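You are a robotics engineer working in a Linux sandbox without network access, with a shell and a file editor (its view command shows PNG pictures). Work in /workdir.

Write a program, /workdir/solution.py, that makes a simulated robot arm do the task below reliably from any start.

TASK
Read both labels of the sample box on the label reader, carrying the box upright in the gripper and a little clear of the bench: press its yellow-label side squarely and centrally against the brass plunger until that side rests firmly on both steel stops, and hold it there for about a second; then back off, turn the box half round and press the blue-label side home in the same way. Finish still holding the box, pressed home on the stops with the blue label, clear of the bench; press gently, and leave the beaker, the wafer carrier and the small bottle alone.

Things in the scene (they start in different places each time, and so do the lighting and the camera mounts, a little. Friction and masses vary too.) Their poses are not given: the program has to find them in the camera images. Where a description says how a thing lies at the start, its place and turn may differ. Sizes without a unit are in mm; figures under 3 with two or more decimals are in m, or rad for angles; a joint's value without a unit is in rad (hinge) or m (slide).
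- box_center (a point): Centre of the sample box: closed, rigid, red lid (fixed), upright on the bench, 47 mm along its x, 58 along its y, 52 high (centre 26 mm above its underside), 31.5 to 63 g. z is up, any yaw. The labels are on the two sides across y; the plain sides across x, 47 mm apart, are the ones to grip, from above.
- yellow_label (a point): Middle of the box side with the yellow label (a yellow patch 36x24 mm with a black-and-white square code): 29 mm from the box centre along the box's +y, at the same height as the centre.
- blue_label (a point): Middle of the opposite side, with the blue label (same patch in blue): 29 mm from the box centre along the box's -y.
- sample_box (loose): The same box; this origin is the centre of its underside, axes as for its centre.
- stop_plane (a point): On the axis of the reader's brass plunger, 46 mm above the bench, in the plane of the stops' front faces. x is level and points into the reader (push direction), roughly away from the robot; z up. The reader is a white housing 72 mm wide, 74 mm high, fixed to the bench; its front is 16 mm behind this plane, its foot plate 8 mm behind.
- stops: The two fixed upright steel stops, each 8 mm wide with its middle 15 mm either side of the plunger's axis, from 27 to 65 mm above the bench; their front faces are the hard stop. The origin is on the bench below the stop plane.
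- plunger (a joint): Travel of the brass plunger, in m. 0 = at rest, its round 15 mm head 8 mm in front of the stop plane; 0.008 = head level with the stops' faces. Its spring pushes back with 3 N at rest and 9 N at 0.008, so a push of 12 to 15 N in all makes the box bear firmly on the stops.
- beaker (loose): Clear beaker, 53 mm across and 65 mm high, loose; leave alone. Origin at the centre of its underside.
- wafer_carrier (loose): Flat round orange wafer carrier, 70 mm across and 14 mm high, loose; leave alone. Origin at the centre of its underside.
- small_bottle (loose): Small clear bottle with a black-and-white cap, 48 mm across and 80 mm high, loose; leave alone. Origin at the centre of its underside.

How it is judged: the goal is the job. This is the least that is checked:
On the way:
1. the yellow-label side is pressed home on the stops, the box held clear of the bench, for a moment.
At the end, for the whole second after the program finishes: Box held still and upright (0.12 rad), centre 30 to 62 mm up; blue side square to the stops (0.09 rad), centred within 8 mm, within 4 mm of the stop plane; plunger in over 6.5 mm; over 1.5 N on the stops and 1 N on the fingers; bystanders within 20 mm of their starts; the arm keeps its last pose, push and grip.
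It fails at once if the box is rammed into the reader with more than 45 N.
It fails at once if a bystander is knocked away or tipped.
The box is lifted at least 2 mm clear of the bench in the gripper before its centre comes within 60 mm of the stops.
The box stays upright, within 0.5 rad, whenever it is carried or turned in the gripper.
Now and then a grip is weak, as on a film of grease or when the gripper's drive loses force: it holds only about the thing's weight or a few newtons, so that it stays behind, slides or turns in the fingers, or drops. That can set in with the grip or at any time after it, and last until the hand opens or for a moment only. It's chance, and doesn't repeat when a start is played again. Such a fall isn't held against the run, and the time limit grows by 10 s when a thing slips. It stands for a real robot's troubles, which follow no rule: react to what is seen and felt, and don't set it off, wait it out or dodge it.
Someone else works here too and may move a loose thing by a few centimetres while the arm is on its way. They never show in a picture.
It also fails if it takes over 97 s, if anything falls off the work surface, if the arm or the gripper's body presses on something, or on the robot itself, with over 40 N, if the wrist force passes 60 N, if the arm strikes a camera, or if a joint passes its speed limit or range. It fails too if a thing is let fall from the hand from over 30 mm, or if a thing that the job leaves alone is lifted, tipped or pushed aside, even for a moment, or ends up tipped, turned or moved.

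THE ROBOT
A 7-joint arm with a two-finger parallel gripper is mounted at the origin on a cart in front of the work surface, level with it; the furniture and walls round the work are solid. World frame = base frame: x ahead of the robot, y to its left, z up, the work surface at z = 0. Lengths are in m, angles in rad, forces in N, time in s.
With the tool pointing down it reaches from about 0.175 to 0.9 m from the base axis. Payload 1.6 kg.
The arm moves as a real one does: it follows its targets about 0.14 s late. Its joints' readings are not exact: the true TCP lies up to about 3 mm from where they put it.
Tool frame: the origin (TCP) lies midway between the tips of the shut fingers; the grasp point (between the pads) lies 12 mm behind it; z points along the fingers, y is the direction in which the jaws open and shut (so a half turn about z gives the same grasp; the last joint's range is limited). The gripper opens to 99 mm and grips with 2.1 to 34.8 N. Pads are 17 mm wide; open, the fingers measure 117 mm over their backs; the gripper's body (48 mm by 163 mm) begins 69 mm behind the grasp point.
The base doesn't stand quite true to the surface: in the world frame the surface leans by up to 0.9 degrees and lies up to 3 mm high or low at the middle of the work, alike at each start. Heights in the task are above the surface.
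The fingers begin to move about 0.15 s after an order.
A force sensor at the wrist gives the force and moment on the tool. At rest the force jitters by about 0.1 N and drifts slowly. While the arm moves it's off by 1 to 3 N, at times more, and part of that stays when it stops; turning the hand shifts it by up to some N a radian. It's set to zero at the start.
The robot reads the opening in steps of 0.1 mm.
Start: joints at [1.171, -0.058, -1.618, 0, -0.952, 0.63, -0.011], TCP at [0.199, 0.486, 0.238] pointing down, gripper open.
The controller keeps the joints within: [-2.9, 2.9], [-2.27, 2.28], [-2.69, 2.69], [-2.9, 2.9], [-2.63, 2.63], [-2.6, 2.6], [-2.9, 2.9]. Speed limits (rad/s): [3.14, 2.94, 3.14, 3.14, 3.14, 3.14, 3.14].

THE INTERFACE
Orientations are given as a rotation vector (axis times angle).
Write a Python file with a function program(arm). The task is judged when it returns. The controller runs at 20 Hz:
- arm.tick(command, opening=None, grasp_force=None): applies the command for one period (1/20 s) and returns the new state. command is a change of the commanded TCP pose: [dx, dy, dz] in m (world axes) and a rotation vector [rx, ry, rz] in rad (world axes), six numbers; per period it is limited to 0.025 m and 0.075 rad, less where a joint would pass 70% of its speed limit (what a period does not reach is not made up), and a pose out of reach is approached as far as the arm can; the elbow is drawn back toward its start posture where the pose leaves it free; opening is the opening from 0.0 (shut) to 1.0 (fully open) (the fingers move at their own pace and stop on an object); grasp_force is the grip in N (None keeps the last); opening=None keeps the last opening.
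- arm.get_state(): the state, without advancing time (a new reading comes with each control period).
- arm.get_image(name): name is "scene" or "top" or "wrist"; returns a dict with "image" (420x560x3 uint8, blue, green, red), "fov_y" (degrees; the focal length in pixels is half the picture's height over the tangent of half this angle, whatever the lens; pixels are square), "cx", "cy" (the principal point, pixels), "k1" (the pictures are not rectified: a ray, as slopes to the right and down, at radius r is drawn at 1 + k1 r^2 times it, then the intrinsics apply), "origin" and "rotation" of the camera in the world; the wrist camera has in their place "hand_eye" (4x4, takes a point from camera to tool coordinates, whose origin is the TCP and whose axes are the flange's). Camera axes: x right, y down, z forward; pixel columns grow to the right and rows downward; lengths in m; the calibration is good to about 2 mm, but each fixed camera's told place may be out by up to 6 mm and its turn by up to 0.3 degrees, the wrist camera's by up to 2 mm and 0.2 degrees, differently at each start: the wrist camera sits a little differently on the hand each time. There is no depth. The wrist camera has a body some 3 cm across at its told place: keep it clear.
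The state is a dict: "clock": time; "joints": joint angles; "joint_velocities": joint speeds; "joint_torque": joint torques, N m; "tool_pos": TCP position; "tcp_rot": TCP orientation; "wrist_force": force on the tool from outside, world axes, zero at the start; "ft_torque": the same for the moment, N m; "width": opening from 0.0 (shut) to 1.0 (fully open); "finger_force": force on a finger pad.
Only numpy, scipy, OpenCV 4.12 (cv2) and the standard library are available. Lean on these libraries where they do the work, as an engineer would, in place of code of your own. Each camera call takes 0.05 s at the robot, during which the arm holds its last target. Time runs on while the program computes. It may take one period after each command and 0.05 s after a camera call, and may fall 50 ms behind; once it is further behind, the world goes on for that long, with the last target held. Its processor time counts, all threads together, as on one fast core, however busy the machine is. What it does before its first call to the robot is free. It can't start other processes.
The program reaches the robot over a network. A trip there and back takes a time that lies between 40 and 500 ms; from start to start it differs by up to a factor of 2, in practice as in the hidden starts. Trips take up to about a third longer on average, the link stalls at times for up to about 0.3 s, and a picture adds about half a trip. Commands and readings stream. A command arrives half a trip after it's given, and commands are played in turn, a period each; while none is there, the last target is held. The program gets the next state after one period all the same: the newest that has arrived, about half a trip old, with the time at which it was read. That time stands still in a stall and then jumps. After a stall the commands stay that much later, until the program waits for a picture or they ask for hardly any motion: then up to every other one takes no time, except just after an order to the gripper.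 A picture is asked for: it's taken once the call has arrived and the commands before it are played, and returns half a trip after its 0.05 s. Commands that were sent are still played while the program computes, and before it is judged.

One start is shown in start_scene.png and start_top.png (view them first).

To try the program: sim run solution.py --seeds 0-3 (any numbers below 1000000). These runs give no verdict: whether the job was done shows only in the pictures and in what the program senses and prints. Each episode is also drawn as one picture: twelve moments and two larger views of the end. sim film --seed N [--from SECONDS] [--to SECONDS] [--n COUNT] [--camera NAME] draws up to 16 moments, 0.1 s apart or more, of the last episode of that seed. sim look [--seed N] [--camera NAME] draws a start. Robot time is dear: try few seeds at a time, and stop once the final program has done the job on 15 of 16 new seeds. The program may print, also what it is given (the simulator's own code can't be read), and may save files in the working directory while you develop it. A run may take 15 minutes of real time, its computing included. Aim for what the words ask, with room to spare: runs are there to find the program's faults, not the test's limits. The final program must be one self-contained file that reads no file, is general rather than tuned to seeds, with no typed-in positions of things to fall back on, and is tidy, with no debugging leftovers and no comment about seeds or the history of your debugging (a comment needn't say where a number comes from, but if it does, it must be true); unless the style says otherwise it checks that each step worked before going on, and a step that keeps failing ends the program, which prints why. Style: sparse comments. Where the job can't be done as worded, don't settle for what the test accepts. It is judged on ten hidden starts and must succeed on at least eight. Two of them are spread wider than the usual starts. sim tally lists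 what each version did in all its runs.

View /workdir/start_scene.png

View /workdir/start_top.png

```bash
cd /workdir; ls -la; sim --help; sim run --help; sim look --help; sim film --help; nproc; python3 -V
```

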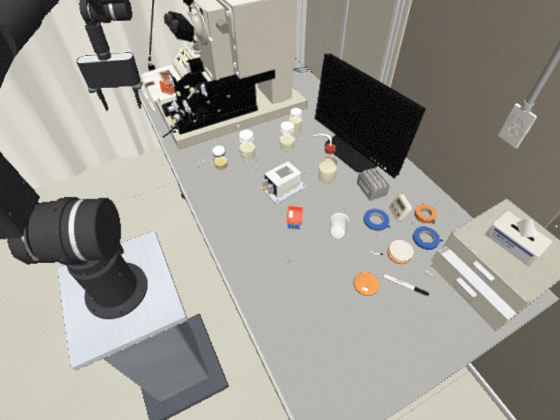

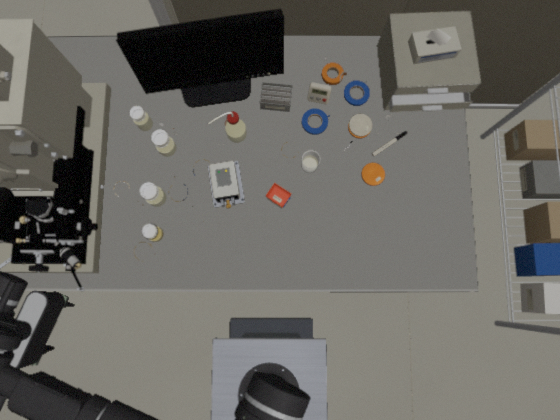

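```text
total 736
drwxr-xr-x  3 agent agent   4096 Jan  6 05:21 .
drwxr-xr-x 23 root  root    4096 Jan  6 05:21 ..
drwxr-xr-x  2 agent agent   4096 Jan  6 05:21 pics
-rw-r--r--  1 agent agent 387285 Jan  1  1970 start_scene.png
-rw-r--r--  1 agent agent 351195 Jan  1  1970 start_top.png
usage: sim [-h] {run,look,film,tally} ...

positional arguments:
  {run,look,film,tally}

options:
  -h, --help            show this help message and exit
usage: sim run [-h] [--seeds SEEDS] [--film] program

positional arguments:
  program

options:
  -h, --help     show this help message and exit
  --seeds SEEDS
  --film
usage: sim look [-h] [--seed SEED] [--camera CAMERA]

options:
  -h, --help       show this help message and exit
  --seed SEED
  --camera CAMERA
usage: sim film [-h] [--seed SEED] [--from START] [--to STOP] [--n N]
                [--camera CAMERA]

options:
  -h, --help       show this help message and exit
  --seed SEED
  --from START
  --to STOP
  --n N
  --camera CAMERA
4
Python 3.13.15
```

```bash
cd /workdir; for s in 0 1 2 3 4 5; do sim look --seed $s --camera top; done; sim look --seed 0 --camera wrist; sim look --seed 0; ls pics; sim tally; python3 -c "import cv2,scipy,matplotlib"
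```

```text
picture: /workdir/pics/look_1.png
picture: /workdir/pics/look_2.png
picture: /workdir/pics/look_3.png
picture: /workdir/pics/look_4.png
picture: /workdir/pics/look_5.png
picture: /workdir/pics/look_6.png
picture: /workdir/pics/look_7.png
picture: /workdir/pics/look_8.png
look_1.png
look_2.png
look_3.png
look_4.png
look_5.png
look_6.png
look_7.png
look_8.png
no runs yet
Traceback (most recent call last):
  File "<string>", line 1, in <module>
    import cv2,scipy,matplotlib
ModuleNotFoundError: No module named 'matplotlib'
```

```bash
cd /workdir; python3 -c "
import cv2,numpy as np
im=[cv2.imread(f'pics/look_{i}.png') for i in range(1,9)]
print([i.shape for i in im])
cv2.imwrite('m.png',np.vstack([np.hstack(im[0:3]),np.hstack(im[3:6])]))
"
```

View /workdir/m.png

View /workdir/pics/look_7.png

```text
[(420, 560, 3), (420, 560, 3), (420, 560, 3), (420, 560, 3), (420, 560, 3), (420, 560, 3), (420, 560, 3), (420, 560, 3)]
```

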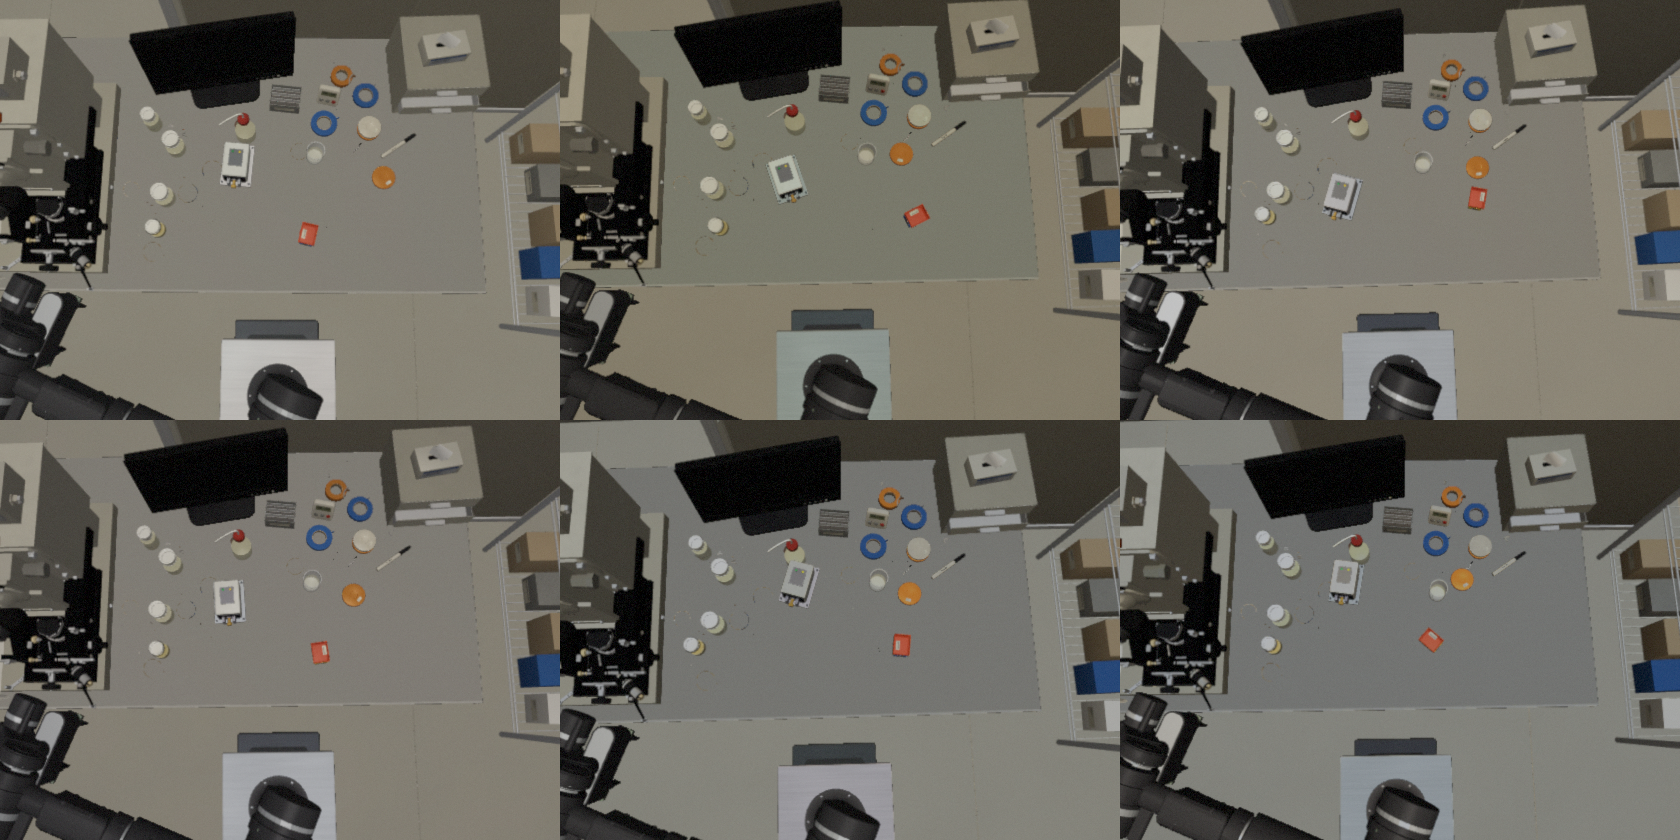

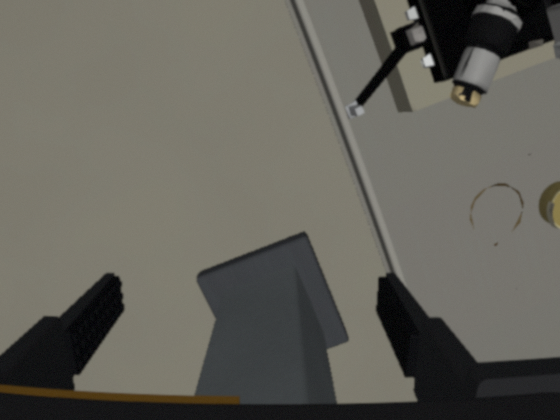

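```bash
cd /workdir; mkdir -p d; cat > probe0.py <<'E'
import numpy as np, cv2, pickle, time
def program(arm):
    s=arm.get_state(); print(s)
    out={}
    for n in ("top","scene","wrist"):
        im=arm.get_image(n); out[n]=im
        print(n,{k:(np.round(v,4).tolist()) for k,v in im.items() if k!='image'}, arm.get_state()['clock'])
    pickle.dump(out,open('d/p0.pkl','wb'))
E
sim run probe0.py --seeds 0; ls d
```

```text
seed 0: ran (1.8 s)
  peaks (forces smoothed over 0.04 s; joint_speed as a share of its limit): {'wrist_N': 0.02, 'joint_speed': 0.0}
  printed:
    {'clock': 0.0, 'joints': array([ 1.17069016e+00, -5.72425763e-02, -1.61846869e+00,  6.63898438e-05,
           -9.51951453e-01,  6.29786919e-01, -1.12794163e-02]), 'joint_velocities': array([-0.00209795, -0.00088738, -0.00216345, -0.0002419 ,  0.00089314,
            0.00338755,  0.0009162 ]), 'joint_torque': array([-5.24014099e-02, -1.85176214e+01,  2.11223308e+01, -5.54969352e-01,
            1.52129570e+00, -1.45474601e-02,  1.26028590e-02]), 'tool_pos': array([0.19882266, 0.48543958, 0.23785917]), 'tcp_rot': array([ 1.74977067e+00, -2.60777060e+00,  1.09272967e-03]), 'wrist_force': array([0., 0., 0.]), 'ft_torque': array([-0.00323543, -0.00209279, -0.0048666 ]), 'finger_force': 0.0, 'width': 1.0001008878127524}
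    top {'fov_y': 48.4728, 'cx': 274.5908, 'cy': 209.3108, 'k1': -0.0382, 'origin': [0.2802, 0.0301, 1.3534], 'rotation': [-2.1381, 2.1298, -0.2066]} 0.125
    scene {'fov_y': 61.8375, 'cx': 277.9981, 'cy': 210.9812, 'k1': -0.0534, 'origin': [0.2138, -0.603, 0.8577], 'rotation': [-2.4014, 0.5702, -0.1751]} 0.2667
    wrist {'fov_y': 52.693, 'cx': 279.3658, 'cy': 213.5735, 'k1': -0.1238, 'hand_eye': [[-0.0002, 0.9627, 0.2705, -0.0724], [-1.0, -0.0004, 0.0008, -0.0132], [0.0008, -0.2705, 0.9627, -0.1496], [0.0, 0.0, 0.0, 1.0]]} 0.4667
1 run
p0.pkl
```

```bash
cd /workdir; cat > cam.py <<'E'
import numpy as np, cv2, pickle
from scipy.spatial.transform import Rotation as Rot
class View:
    def __init__(s, im, st=None):
        s.img=im['image']; s.f=210/np.tan(np.radians(im['fov_y'])/2); s.c=np.array([im['cx'],im['cy']]); s.k=im['k1']
        if 'hand_eye' in im:
            R=Rot.from_rotvec(st['tcp_rot']).as_matrix(); H=np.array(im['hand_eye'])
            s.R=R@H[:3,:3]; s.o=st['tool_pos']+R@H[:3,3]
        else:
            s.R=Rot.from_rotvec(im['rotation']).as_matrix(); s.o=np.array(im['origin'])
    def project(s,P):
        q=(np.asarray(P)-s.o)@s.R; u=q[...,:2]/q[...,2:]
        return s.c+s.f*u*(1+s.k*(u*u).sum(-1,keepdims=True))
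    def hit(s,px,z):
        d=(np.asarray(px,float)-s.c)/s.f; u=d.copy()
        for _ in range(8): u=d/(1+s.k*(u*u).sum(-1,keepdims=True))
        r=np.concatenate([u,np.ones_like(u[...,:1])],-1)@s.R.T
        return s.o+r*((z-s.o[2])/r[...,2:])
E
python3 -c "
from cam import *
o=pickle.load(open('d/p0.pkl','rb'))
v=View(o['top'])
print(v.hit([308,234],.052),v.hit([236,162],.074),v.hit([233,184],.046))
print(v.hit([[120,290],[480,290],[480,110],[150,225],[160,195],[243,120],[230,60],[110,270]],0))
cv2.imwrite('m.png',np.hstack([cv2.resize(o['top']['image'][100:260,180:340],None,fx=5,fy=5,interpolation=cv2.INTER_CUBIC),cv2.resize(o['scene']['image'][130:290,200:360],None,fx=5,fy=5,interpolation=cv2.INTER_CUBIC)]))
"
```

View /workdir/m.png

```text
[ 0.44580608 -0.08204356  0.052     ] [0.64777278 0.12229529 0.074     ] [0.59027054 0.13176362 0.046     ]
[[ 0.28840755  0.45305934  0.        ]
 [ 0.29046288 -0.58530728  0.        ]
 [ 0.84328955 -0.62827325  0.        ]
 [ 0.47671617  0.37605438  0.        ]
 [ 0.56659788  0.35089307  0.        ]
 [ 0.80220038  0.10867602  0.        ]
 [ 1.00098337  0.15265006  0.        ]
 [ 0.34508973  0.48527755  0.        ]]
```

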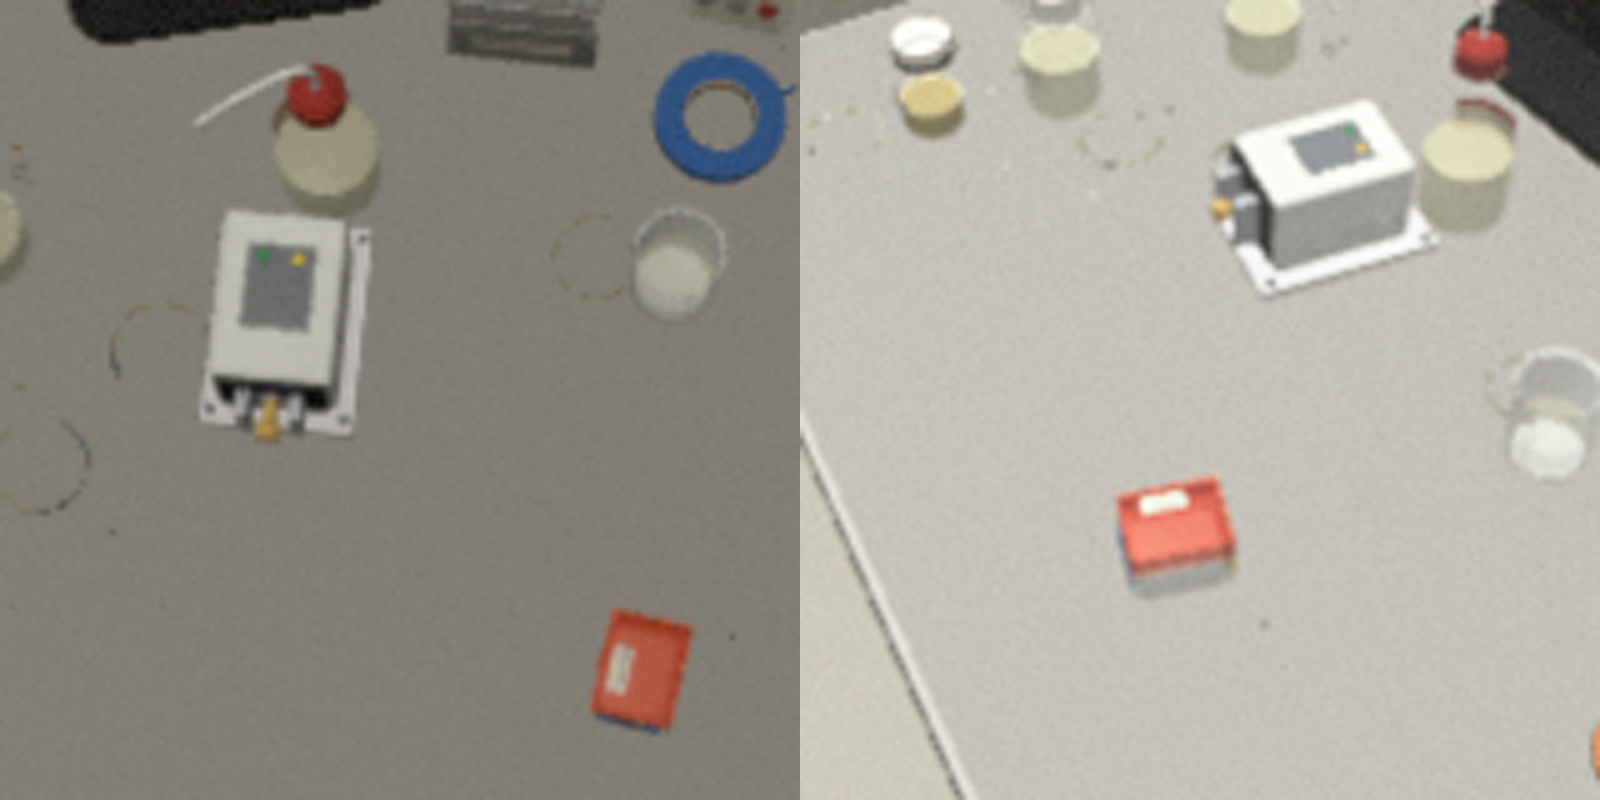

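```bash
cd /workdir; cat > probe1.py <<'E'
import numpy as np, cv2, pickle, time
from scipy.spatial.transform import Rotation as Rot
def down(yaw): return Rot.from_euler('z',yaw)*Rot.from_euler('x',np.pi)
def program(arm):
    s=arm.get_state(); log=[]; pics=[]
    c={'p':s['tool_pos'].copy(),'R':Rot.from_rotvec(s['tcp_rot'])}
    def go(p,R,v=.2,w=.9):
        dp=np.array(p)-c['p']; dr=(R*c['R'].inv()).as_rotvec()
        n=int(max(np.linalg.norm(dp)/v,np.linalg.norm(dr)/w,.3)*20*1.3)+1
        u=np.diff(.5-.5*np.cos(np.linspace(0,np.pi,n+1)))
        for k in u: log.append(arm.tick(np.r_[dp*k,dr*k]))
        for k in range(10): log.append(arm.tick(np.zeros(6)))
        c['p']=np.array(p); c['R']=R
        s=log[-1]; print(round(s['clock'],2),np.round(s['tool_pos']-p,4),np.round((Rot.from_rotvec(s['tcp_rot'])*R.inv()).as_rotvec(),3),np.round(s['joints'],3),np.round(s['wrist_force'],1))
    def pic():
        im=arm.get_image('wrist'); pics.append((im,arm.tick(np.zeros(6))))
    go([.27,.3,.25],down(np.pi+.8))
    go([.58,.13,.2],down(np.pi)); pic()
    go([.58,.13,.12],down(np.pi)); pic()
    go([.48,.13,.12],down(np.pi)); pic()
    go([.445,-.08,.18],down(np.pi-.2)); pic()
    go([.50,-.09,.10],down(np.pi-.2)); pic()
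    go([.445,-.08,.10],down(np.pi-.2)); pic()
    go([.445,-.08,.10],down(np.pi/2)); pic()
    go([.5,.11,.12],down(np.pi/2)); pic()
    go([.5,.11,.12],down(.7)); pic()
    go([.5,.11,.12],down(.2),w=.4); pic()
    go([.5,.11,.12],down(.0),w=.4); pic()
    pickle.dump((log,pics),open('d/p1.pkl','wb'))
E
sim run probe1.py --seeds 0; python3 -c "
from cam import *
l,p=pickle.load(open('d/p1.pkl','rb'))
im=[i['image'] for i,s in p]; im.append(im[0]*0)
cv2.imwrite('m.png',np.vstack([np.hstack(im[i:i+3]) for i in range(0,12,3)]))"
```

View /workdir/m.png

```text
seed 0: ran (24.16 s)
  peaks (forces smoothed over 0.04 s; joint_speed as a share of its limit): {'wrist_N': 1.0, 'joint_speed': 0.34}
  printed:
    1.77 [-0.0001  0.0008  0.0005] [ 0.001 -0.001  0.001] [ 0.825 -0.381 -1.853  0.    -1.09   0.578  0.024] [ 2.9 -0.8 -0.3]
    4.62 [0.     0.0005 0.0011] [-0.    -0.002  0.001] [ 2.120e-01  1.340e-01 -1.502e+00 -1.000e-03 -8.660e-01  6.380e-01
      2.110e-01] [ 6.3 -6.5 -0.2]
    5.91 [0.0007 0.0004 0.0015] [ 0.    -0.003  0.   ] [ 2.110e-01  1.910e-01 -1.594e+00 -1.000e-03 -8.100e-01  5.430e-01
      2.110e-01] [ 6.6 -6.3 -0.1]
    7.28 [ 0.0005  0.0002 -0.0003] [-0.     0.    -0.001] [ 0.253 -0.048 -1.84  -0.    -0.89   0.461  0.254] [ 6.8 -6.3 -0.3]
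    9.45 [0.0001 0.0007 0.0006] [-0.    -0.001  0.001] [-0.189 -0.221 -1.869 -0.    -0.985  0.507  0.01 ] [ 6.8 -7.9  0. ]
    10.86 [0.0006 0.0001 0.0021] [-0.001 -0.004 -0.   ] [-0.189 -0.007 -1.837 -0.    -0.859  0.449  0.011] [ 6.6 -8.   0.1]
    11.98 [ 0.0005  0.0005 -0.0001] [-0.  0.  0.] [-0.19  -0.149 -1.97  -0.    -0.911  0.41   0.01 ] [ 7.  -8.1 -0.1]
    14.69 [-0.0001  0.0004  0.0004] [-0.001  0.001 -0.   ] [-1.890e-01 -1.520e-01 -1.971e+00 -1.000e-03 -9.090e-01  4.130e-01
      1.382e+00] [  0.1 -16.4  -0.1]
    16.73 [ 0.0001 -0.0002  0.0007] [-0.002 -0.    -0.001] [ 0.206 -0.014 -1.807 -0.002 -0.871  0.478  1.778] [  0.2 -16.1  -0.3]
    18.77 [0.0002 0.0007 0.0006] [-0.001  0.001  0.001] [ 2.070e-01 -1.300e-02 -1.805e+00 -1.000e-03 -8.720e-01  4.780e-01
      2.648e+00] [ -6.9 -14.7   0.1]
    21.13 [ 0.0061 -0.0499 -0.0016] [ 0.073 -0.001  0.073] [ 0.045  0.092 -1.673  0.074 -1.259  0.116  2.899] [ -9.1 -11.7  -0.3]
    22.56 [ 0.0044 -0.0893 -0.0062] [ 0.129 -0.03   0.131] [-0.084  0.176 -1.598  0.135 -1.546 -0.187  2.899] [ -9.3 -10.5  -0.4]
seed 0 drawn, picture: /workdir/pics/film_2_0.png
1 run
```

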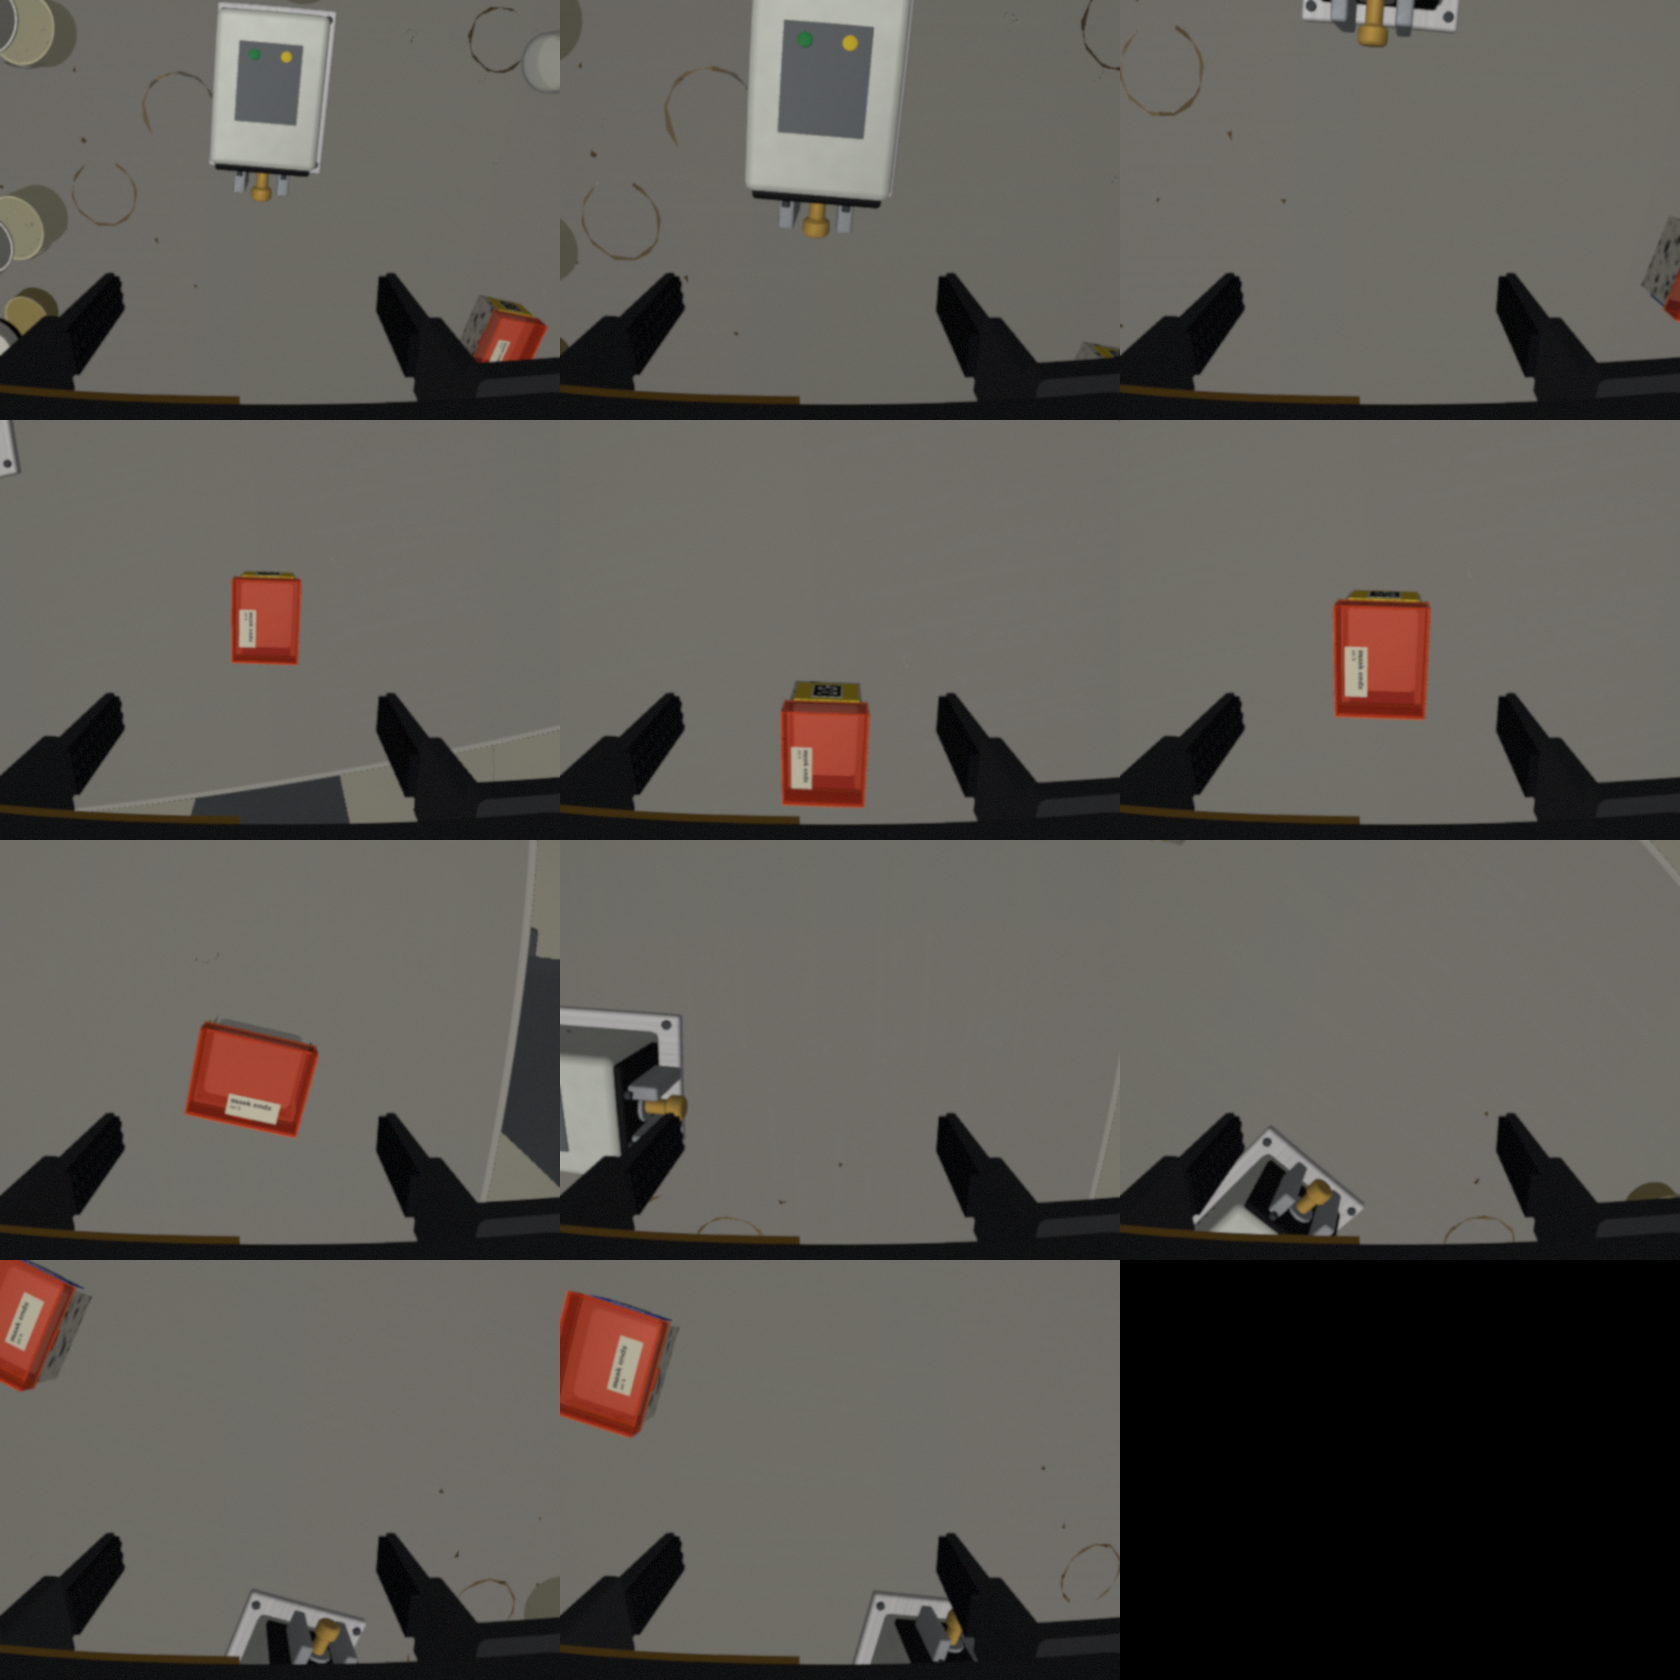

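```bash
cd /workdir; python3 -c "
from cam import *
l,p=pickle.load(open('d/p1.pkl','rb'))
im=[i['image'] for i,s in p]
def z(i,x,y,w=200): return cv2.resize(im[i][y:y+w,x:x+w],(700,700),interpolation=cv2.INTER_CUBIC)
cv2.imwrite('m.png',np.vstack([np.hstack([z(1,140,0,260),z(4,170,220)]),np.hstack([z(6,150,130),z(7,0,150)])]))
"
for s in $(seq 6 35); do sim look --seed $s --camera top; done | tail -1
python3 -c "
import cv2,numpy as np
im=[cv2.imread(f'pics/look_{i}.png')[80:300,110:440] for i in range(9,39)]
cv2.imwrite('m2.png',np.vstack([np.hstack(im[i:i+5]) for i in range(0,30,5)]))"; ls pics | head -50
```

View /workdir/m.png

View /workdir/m2.png

```text
picture: /workdir/pics/look_38.png
film_2_0.png
look_1.png
look_10.png
look_11.png
look_12.png
look_13.png
look_14.png
look_15.png
look_16.png
look_17.png
look_18.png
look_19.png
look_2.png
look_20.png
look_21.png
look_22.png
look_23.png
look_24.png
look_25.png
look_26.png
look_27.png
look_28.png
look_29.png
look_3.png
look_30.png
look_31.png
look_32.png
look_33.png
look_34.png
look_35.png
look_36.png
look_37.png
look_38.png
look_4.png
look_5.png
look_6.png
look_7.png
look_8.png
look_9.png
```

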